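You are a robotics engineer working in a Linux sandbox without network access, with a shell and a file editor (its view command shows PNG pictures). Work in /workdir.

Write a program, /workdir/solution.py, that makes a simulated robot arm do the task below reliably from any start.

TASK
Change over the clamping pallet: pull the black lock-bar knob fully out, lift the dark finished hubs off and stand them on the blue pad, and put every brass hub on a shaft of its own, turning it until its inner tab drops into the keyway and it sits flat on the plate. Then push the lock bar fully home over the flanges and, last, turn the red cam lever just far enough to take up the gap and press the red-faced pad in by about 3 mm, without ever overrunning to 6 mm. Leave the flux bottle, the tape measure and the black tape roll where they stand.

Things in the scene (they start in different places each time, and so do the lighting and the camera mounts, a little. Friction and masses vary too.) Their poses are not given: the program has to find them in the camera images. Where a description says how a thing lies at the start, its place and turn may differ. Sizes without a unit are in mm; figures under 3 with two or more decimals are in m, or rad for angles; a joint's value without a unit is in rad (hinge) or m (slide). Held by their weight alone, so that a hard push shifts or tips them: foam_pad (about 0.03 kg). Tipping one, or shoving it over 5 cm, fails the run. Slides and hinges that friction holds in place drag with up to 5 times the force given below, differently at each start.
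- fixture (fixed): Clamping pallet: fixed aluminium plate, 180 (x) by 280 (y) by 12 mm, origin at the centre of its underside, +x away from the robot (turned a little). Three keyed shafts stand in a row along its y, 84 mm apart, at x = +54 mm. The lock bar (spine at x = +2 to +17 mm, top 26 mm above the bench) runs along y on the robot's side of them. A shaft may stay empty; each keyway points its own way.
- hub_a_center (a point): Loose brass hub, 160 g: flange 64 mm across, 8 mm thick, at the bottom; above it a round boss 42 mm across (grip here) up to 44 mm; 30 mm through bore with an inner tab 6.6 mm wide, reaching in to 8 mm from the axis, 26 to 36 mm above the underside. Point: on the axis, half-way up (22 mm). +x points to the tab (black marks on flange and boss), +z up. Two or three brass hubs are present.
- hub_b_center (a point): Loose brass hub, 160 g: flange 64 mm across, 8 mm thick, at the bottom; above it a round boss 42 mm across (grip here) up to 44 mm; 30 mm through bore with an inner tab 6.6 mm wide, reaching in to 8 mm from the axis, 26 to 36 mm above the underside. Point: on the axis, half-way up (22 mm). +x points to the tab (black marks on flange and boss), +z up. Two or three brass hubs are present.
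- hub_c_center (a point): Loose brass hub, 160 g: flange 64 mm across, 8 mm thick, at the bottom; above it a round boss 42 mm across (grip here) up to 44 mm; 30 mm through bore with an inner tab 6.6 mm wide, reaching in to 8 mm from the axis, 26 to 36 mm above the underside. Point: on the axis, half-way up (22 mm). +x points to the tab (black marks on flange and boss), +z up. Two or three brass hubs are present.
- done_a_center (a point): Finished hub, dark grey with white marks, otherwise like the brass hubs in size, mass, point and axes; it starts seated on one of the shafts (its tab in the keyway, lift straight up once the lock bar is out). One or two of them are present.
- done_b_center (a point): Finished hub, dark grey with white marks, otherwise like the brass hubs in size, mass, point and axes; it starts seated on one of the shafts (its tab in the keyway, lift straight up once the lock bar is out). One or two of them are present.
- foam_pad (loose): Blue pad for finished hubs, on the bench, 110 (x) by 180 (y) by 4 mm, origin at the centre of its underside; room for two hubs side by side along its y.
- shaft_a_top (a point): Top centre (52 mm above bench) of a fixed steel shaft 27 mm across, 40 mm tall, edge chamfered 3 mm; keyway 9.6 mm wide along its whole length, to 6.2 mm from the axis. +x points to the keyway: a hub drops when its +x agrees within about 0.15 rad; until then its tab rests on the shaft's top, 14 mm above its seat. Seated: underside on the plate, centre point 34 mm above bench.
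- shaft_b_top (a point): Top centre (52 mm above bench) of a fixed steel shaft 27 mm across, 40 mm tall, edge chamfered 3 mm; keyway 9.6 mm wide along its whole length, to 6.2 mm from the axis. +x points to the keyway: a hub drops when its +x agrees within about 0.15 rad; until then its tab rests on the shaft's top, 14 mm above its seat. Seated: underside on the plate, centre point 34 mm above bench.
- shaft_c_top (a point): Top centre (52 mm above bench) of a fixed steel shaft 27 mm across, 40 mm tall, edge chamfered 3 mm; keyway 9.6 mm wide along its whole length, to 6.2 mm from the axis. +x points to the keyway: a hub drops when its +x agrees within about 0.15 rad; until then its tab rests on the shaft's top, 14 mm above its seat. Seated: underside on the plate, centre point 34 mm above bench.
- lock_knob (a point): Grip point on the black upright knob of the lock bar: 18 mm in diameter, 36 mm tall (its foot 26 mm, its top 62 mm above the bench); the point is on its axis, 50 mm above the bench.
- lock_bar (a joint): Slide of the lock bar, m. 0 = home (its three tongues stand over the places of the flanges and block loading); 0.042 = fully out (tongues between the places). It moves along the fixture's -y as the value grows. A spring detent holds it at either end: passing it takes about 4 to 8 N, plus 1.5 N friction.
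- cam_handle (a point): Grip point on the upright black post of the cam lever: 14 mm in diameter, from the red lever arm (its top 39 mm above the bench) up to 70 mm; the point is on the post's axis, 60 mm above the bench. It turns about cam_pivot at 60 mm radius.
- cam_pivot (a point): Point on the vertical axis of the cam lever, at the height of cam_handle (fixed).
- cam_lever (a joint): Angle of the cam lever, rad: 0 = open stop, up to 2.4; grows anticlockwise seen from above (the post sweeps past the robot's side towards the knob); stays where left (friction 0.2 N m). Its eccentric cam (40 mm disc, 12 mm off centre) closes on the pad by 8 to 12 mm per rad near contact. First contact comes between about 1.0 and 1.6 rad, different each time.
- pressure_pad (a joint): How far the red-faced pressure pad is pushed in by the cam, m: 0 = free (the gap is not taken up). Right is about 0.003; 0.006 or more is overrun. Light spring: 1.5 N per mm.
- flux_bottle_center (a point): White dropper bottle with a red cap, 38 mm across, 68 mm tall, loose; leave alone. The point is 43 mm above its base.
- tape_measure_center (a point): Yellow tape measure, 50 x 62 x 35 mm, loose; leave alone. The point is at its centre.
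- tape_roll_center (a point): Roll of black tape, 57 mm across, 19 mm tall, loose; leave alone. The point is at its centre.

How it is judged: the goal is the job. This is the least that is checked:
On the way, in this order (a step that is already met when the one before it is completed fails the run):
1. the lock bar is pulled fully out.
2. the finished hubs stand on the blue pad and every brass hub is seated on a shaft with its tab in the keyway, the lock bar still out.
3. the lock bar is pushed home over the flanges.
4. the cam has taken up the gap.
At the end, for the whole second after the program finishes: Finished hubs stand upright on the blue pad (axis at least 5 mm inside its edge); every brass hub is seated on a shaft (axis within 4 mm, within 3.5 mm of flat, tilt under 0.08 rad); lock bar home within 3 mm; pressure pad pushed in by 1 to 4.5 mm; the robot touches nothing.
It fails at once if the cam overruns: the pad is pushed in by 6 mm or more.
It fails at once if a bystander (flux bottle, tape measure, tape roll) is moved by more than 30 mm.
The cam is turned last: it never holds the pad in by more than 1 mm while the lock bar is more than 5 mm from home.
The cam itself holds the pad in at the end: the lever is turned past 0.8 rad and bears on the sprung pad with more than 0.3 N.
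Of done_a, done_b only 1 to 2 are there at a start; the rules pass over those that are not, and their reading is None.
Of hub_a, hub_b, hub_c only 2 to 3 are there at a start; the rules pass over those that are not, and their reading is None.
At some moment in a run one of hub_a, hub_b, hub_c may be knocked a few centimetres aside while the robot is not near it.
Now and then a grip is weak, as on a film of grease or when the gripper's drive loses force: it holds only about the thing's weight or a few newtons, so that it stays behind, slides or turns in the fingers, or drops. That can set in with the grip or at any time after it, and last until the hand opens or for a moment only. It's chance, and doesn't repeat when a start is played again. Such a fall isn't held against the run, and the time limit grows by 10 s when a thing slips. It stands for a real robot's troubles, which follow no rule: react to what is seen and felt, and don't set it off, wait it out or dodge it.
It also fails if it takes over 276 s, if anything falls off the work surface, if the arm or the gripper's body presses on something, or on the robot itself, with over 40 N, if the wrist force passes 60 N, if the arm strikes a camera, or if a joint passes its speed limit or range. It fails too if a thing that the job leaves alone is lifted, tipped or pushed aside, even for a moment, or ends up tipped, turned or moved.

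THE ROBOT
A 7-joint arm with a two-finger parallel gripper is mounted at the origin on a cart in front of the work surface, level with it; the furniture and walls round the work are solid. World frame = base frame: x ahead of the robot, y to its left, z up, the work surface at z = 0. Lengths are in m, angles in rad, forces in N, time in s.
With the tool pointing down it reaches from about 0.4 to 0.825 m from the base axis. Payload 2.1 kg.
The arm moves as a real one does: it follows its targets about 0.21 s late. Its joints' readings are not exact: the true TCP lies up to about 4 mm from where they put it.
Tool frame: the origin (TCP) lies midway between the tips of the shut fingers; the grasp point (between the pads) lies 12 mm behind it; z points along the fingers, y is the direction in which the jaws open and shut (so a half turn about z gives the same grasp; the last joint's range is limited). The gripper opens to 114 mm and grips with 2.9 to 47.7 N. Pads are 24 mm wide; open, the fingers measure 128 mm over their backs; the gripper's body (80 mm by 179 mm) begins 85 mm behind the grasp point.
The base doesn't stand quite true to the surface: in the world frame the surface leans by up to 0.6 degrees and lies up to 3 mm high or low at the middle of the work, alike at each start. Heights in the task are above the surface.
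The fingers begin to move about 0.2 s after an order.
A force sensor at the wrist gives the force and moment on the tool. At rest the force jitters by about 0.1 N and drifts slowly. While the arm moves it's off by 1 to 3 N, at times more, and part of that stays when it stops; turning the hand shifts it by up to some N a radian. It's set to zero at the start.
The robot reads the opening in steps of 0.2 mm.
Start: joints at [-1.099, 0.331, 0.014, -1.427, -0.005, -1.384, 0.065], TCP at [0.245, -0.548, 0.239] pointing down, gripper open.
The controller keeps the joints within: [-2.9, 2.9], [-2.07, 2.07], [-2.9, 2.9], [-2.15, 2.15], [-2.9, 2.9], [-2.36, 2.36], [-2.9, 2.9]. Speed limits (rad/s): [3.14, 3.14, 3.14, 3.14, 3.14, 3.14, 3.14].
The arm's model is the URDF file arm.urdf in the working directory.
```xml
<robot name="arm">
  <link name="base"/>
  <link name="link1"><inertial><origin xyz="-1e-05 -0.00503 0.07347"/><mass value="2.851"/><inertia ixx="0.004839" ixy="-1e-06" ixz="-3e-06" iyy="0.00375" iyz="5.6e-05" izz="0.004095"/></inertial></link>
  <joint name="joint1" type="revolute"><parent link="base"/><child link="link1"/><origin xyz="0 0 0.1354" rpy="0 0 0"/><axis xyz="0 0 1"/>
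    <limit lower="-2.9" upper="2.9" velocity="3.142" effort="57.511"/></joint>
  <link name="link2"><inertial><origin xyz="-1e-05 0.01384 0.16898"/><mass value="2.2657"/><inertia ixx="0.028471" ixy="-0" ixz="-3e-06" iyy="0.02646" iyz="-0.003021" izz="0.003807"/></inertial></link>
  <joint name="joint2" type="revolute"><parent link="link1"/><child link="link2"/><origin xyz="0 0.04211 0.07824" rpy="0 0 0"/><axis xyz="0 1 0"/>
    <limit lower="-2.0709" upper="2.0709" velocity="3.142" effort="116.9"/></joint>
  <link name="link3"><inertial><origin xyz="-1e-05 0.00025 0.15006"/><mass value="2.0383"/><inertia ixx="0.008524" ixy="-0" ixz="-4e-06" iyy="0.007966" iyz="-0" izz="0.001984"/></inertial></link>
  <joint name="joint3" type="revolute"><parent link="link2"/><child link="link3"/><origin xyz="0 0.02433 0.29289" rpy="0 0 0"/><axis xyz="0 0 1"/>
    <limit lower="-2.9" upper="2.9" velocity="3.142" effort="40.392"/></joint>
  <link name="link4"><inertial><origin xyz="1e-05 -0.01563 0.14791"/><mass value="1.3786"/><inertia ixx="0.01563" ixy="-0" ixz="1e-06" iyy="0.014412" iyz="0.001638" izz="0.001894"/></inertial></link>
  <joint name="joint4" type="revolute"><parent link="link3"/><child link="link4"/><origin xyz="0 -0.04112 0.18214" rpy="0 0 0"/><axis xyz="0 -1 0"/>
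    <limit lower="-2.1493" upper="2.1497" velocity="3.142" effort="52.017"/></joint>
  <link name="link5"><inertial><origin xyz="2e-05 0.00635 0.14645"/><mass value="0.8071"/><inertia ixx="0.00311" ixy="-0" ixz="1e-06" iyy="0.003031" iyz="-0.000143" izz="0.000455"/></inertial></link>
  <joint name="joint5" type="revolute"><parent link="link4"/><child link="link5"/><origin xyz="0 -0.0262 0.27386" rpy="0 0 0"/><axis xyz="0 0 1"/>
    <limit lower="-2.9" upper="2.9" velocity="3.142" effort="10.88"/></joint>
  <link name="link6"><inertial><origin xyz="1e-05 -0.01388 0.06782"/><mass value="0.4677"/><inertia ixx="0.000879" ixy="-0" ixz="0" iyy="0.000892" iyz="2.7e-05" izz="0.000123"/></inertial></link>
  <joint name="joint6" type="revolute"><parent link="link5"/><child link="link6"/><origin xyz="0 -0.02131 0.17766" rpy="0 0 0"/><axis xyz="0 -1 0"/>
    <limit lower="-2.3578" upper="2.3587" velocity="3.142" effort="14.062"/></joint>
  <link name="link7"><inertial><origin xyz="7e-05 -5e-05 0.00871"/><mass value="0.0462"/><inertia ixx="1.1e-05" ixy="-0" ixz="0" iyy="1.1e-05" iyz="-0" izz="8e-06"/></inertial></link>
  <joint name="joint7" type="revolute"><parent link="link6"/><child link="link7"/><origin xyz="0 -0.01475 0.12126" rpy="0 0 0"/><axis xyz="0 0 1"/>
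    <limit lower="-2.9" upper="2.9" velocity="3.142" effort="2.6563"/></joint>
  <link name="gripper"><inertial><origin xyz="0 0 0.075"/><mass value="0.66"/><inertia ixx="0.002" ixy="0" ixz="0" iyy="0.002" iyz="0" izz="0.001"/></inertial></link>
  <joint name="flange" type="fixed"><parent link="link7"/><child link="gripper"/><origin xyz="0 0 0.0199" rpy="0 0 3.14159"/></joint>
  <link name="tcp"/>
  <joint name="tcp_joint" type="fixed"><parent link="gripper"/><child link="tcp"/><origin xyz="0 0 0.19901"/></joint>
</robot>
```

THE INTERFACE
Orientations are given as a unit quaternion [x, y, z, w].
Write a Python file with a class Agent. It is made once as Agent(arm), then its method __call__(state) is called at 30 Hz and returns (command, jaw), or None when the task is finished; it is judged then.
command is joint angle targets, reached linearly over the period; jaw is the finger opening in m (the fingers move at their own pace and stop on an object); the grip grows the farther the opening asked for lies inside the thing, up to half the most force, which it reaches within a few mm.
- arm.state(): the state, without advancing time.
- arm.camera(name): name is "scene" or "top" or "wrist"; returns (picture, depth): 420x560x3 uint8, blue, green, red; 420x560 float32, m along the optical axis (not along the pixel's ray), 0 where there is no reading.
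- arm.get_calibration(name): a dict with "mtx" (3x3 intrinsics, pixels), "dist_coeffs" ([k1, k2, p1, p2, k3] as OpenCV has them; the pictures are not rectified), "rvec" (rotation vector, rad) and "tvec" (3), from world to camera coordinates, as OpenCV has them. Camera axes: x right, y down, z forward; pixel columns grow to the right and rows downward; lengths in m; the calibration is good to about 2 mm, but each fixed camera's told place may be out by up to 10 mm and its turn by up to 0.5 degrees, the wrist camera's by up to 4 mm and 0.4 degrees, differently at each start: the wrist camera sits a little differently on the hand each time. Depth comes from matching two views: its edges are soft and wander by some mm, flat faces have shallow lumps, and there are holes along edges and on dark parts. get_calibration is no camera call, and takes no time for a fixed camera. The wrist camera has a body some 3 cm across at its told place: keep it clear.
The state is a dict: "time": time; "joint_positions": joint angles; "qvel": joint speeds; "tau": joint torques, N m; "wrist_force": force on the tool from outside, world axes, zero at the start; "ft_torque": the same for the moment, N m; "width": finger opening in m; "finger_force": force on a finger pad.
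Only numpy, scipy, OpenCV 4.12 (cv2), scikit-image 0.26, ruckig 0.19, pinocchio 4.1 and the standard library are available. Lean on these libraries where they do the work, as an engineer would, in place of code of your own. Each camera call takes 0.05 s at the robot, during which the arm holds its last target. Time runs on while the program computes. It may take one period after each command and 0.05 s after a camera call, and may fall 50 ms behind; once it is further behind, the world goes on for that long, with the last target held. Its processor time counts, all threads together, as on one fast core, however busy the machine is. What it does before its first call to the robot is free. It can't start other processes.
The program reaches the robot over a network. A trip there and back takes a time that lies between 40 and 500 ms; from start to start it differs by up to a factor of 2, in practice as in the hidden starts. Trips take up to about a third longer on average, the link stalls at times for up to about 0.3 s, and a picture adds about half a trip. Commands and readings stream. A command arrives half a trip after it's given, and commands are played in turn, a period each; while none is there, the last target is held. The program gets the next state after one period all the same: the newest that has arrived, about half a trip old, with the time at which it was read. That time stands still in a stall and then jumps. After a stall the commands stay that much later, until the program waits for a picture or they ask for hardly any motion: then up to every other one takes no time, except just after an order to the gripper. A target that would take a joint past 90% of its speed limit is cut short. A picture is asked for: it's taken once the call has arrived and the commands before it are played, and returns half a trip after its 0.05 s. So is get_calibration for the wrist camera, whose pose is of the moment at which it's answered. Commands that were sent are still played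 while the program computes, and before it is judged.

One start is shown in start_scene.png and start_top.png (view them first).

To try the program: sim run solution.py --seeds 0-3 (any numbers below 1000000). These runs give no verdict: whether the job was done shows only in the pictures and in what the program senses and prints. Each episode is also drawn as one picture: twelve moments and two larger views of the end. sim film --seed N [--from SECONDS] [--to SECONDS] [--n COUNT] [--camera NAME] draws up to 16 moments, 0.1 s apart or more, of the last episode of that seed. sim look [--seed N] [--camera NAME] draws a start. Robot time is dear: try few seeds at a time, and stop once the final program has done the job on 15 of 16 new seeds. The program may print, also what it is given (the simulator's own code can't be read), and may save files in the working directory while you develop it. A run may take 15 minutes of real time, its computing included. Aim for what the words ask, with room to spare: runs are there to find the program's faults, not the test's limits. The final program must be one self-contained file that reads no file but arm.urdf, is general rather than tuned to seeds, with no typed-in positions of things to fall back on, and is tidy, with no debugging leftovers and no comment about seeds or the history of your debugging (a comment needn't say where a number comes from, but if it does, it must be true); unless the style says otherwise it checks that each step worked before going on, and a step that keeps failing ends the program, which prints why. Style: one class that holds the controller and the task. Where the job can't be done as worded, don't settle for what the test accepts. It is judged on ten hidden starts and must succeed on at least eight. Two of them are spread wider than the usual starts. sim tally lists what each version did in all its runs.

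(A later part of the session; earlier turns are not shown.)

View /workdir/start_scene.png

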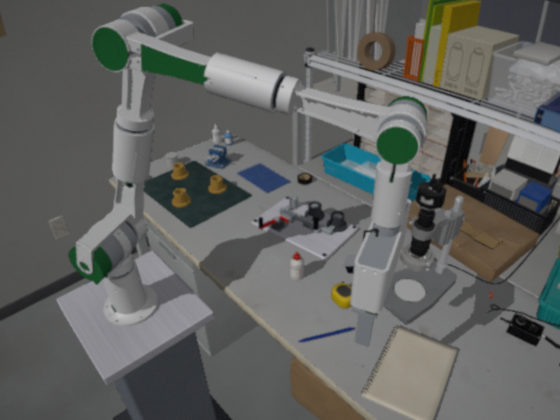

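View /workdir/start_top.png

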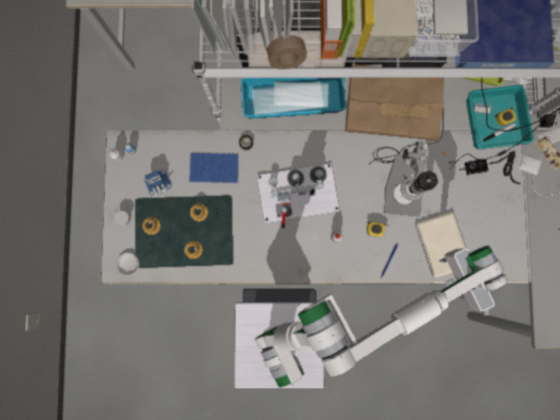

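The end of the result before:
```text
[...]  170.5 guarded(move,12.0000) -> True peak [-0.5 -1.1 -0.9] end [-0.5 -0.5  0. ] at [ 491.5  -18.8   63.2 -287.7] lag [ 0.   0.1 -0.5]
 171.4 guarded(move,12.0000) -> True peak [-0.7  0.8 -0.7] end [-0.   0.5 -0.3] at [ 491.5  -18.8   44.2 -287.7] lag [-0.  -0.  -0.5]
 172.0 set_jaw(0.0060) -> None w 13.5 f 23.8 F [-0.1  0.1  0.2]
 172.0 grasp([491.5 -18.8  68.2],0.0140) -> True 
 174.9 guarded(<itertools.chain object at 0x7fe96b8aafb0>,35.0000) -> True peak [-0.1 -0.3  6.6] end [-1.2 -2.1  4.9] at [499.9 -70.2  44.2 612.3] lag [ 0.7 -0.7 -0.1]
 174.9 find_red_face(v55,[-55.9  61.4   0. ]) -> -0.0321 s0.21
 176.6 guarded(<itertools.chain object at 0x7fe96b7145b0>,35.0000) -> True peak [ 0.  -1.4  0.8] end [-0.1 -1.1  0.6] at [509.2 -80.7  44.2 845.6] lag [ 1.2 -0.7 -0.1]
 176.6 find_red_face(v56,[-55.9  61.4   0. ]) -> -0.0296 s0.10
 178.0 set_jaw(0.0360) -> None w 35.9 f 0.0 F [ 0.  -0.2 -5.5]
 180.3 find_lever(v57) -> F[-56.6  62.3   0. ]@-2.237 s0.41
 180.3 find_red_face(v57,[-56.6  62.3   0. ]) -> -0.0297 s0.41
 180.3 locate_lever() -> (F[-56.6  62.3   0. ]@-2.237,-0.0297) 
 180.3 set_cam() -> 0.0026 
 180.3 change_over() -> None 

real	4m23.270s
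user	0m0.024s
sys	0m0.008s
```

View /workdir/pics/film_5_0.png

```bash
cd /workdir; ls -la d; wc -l solution.py
```

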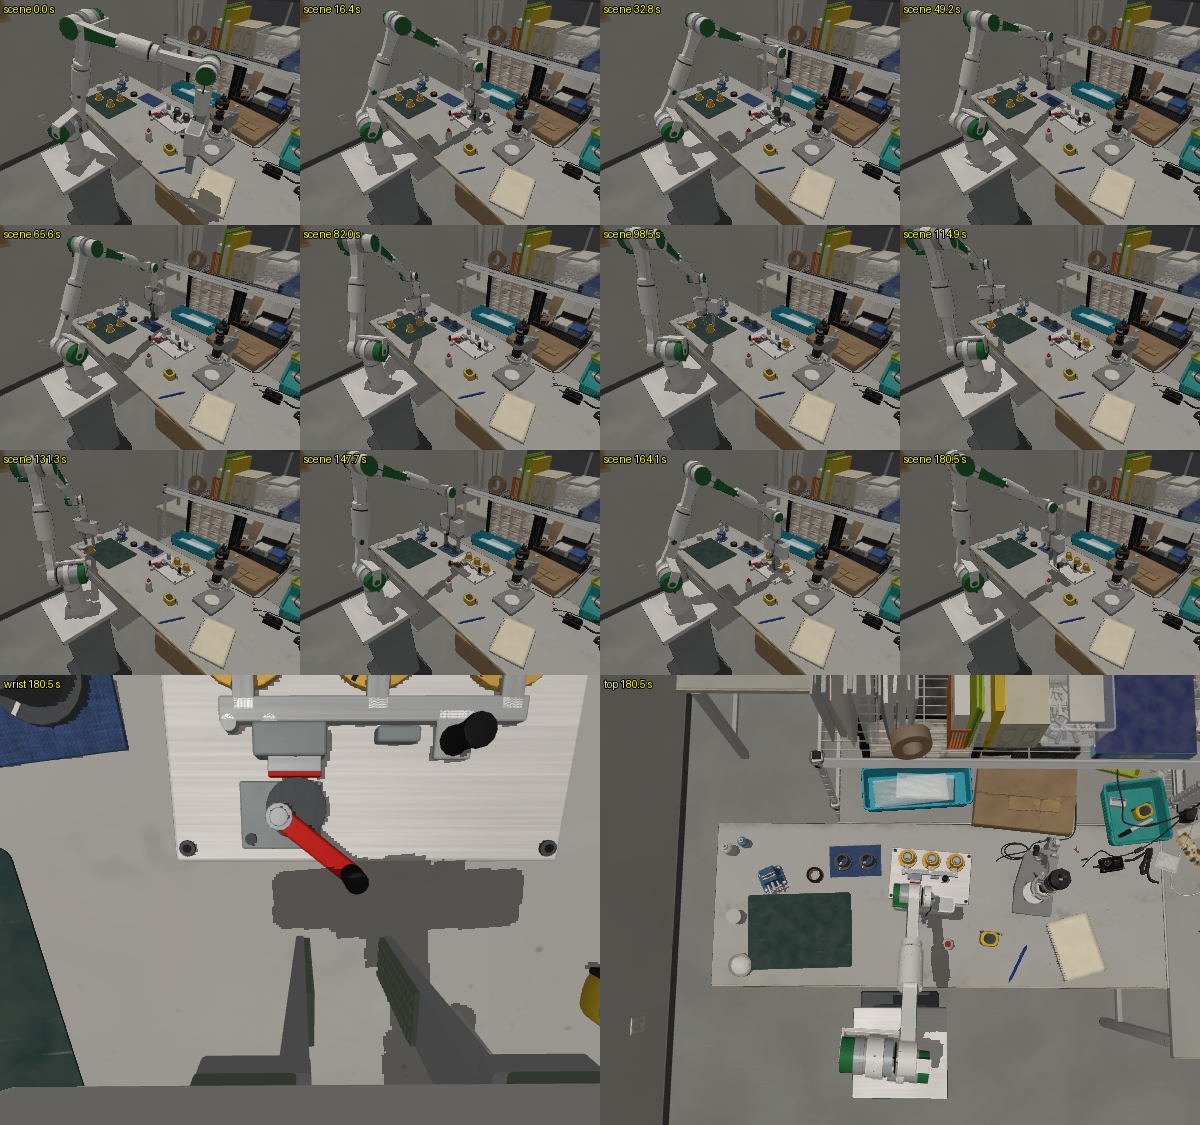

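```text
total 109800
drwxr-xr-x 2 agent agent     4096 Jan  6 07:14 .
drwxr-xr-x 4 agent agent     4096 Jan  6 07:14 ..
-rw-r--r-- 1 agent agent 67108864 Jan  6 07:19 55392.pkl
-rw-r--r-- 1 agent agent    14765 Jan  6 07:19 55392.txt
-rw-r--r-- 1 agent agent  4941105 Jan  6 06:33 p0.pkl
-rw-r--r-- 1 agent agent 20176069 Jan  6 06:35 p1_260.pkl
-rw-r--r-- 1 agent agent 20177788 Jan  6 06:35 p1_540.pkl
757 solution.py
```

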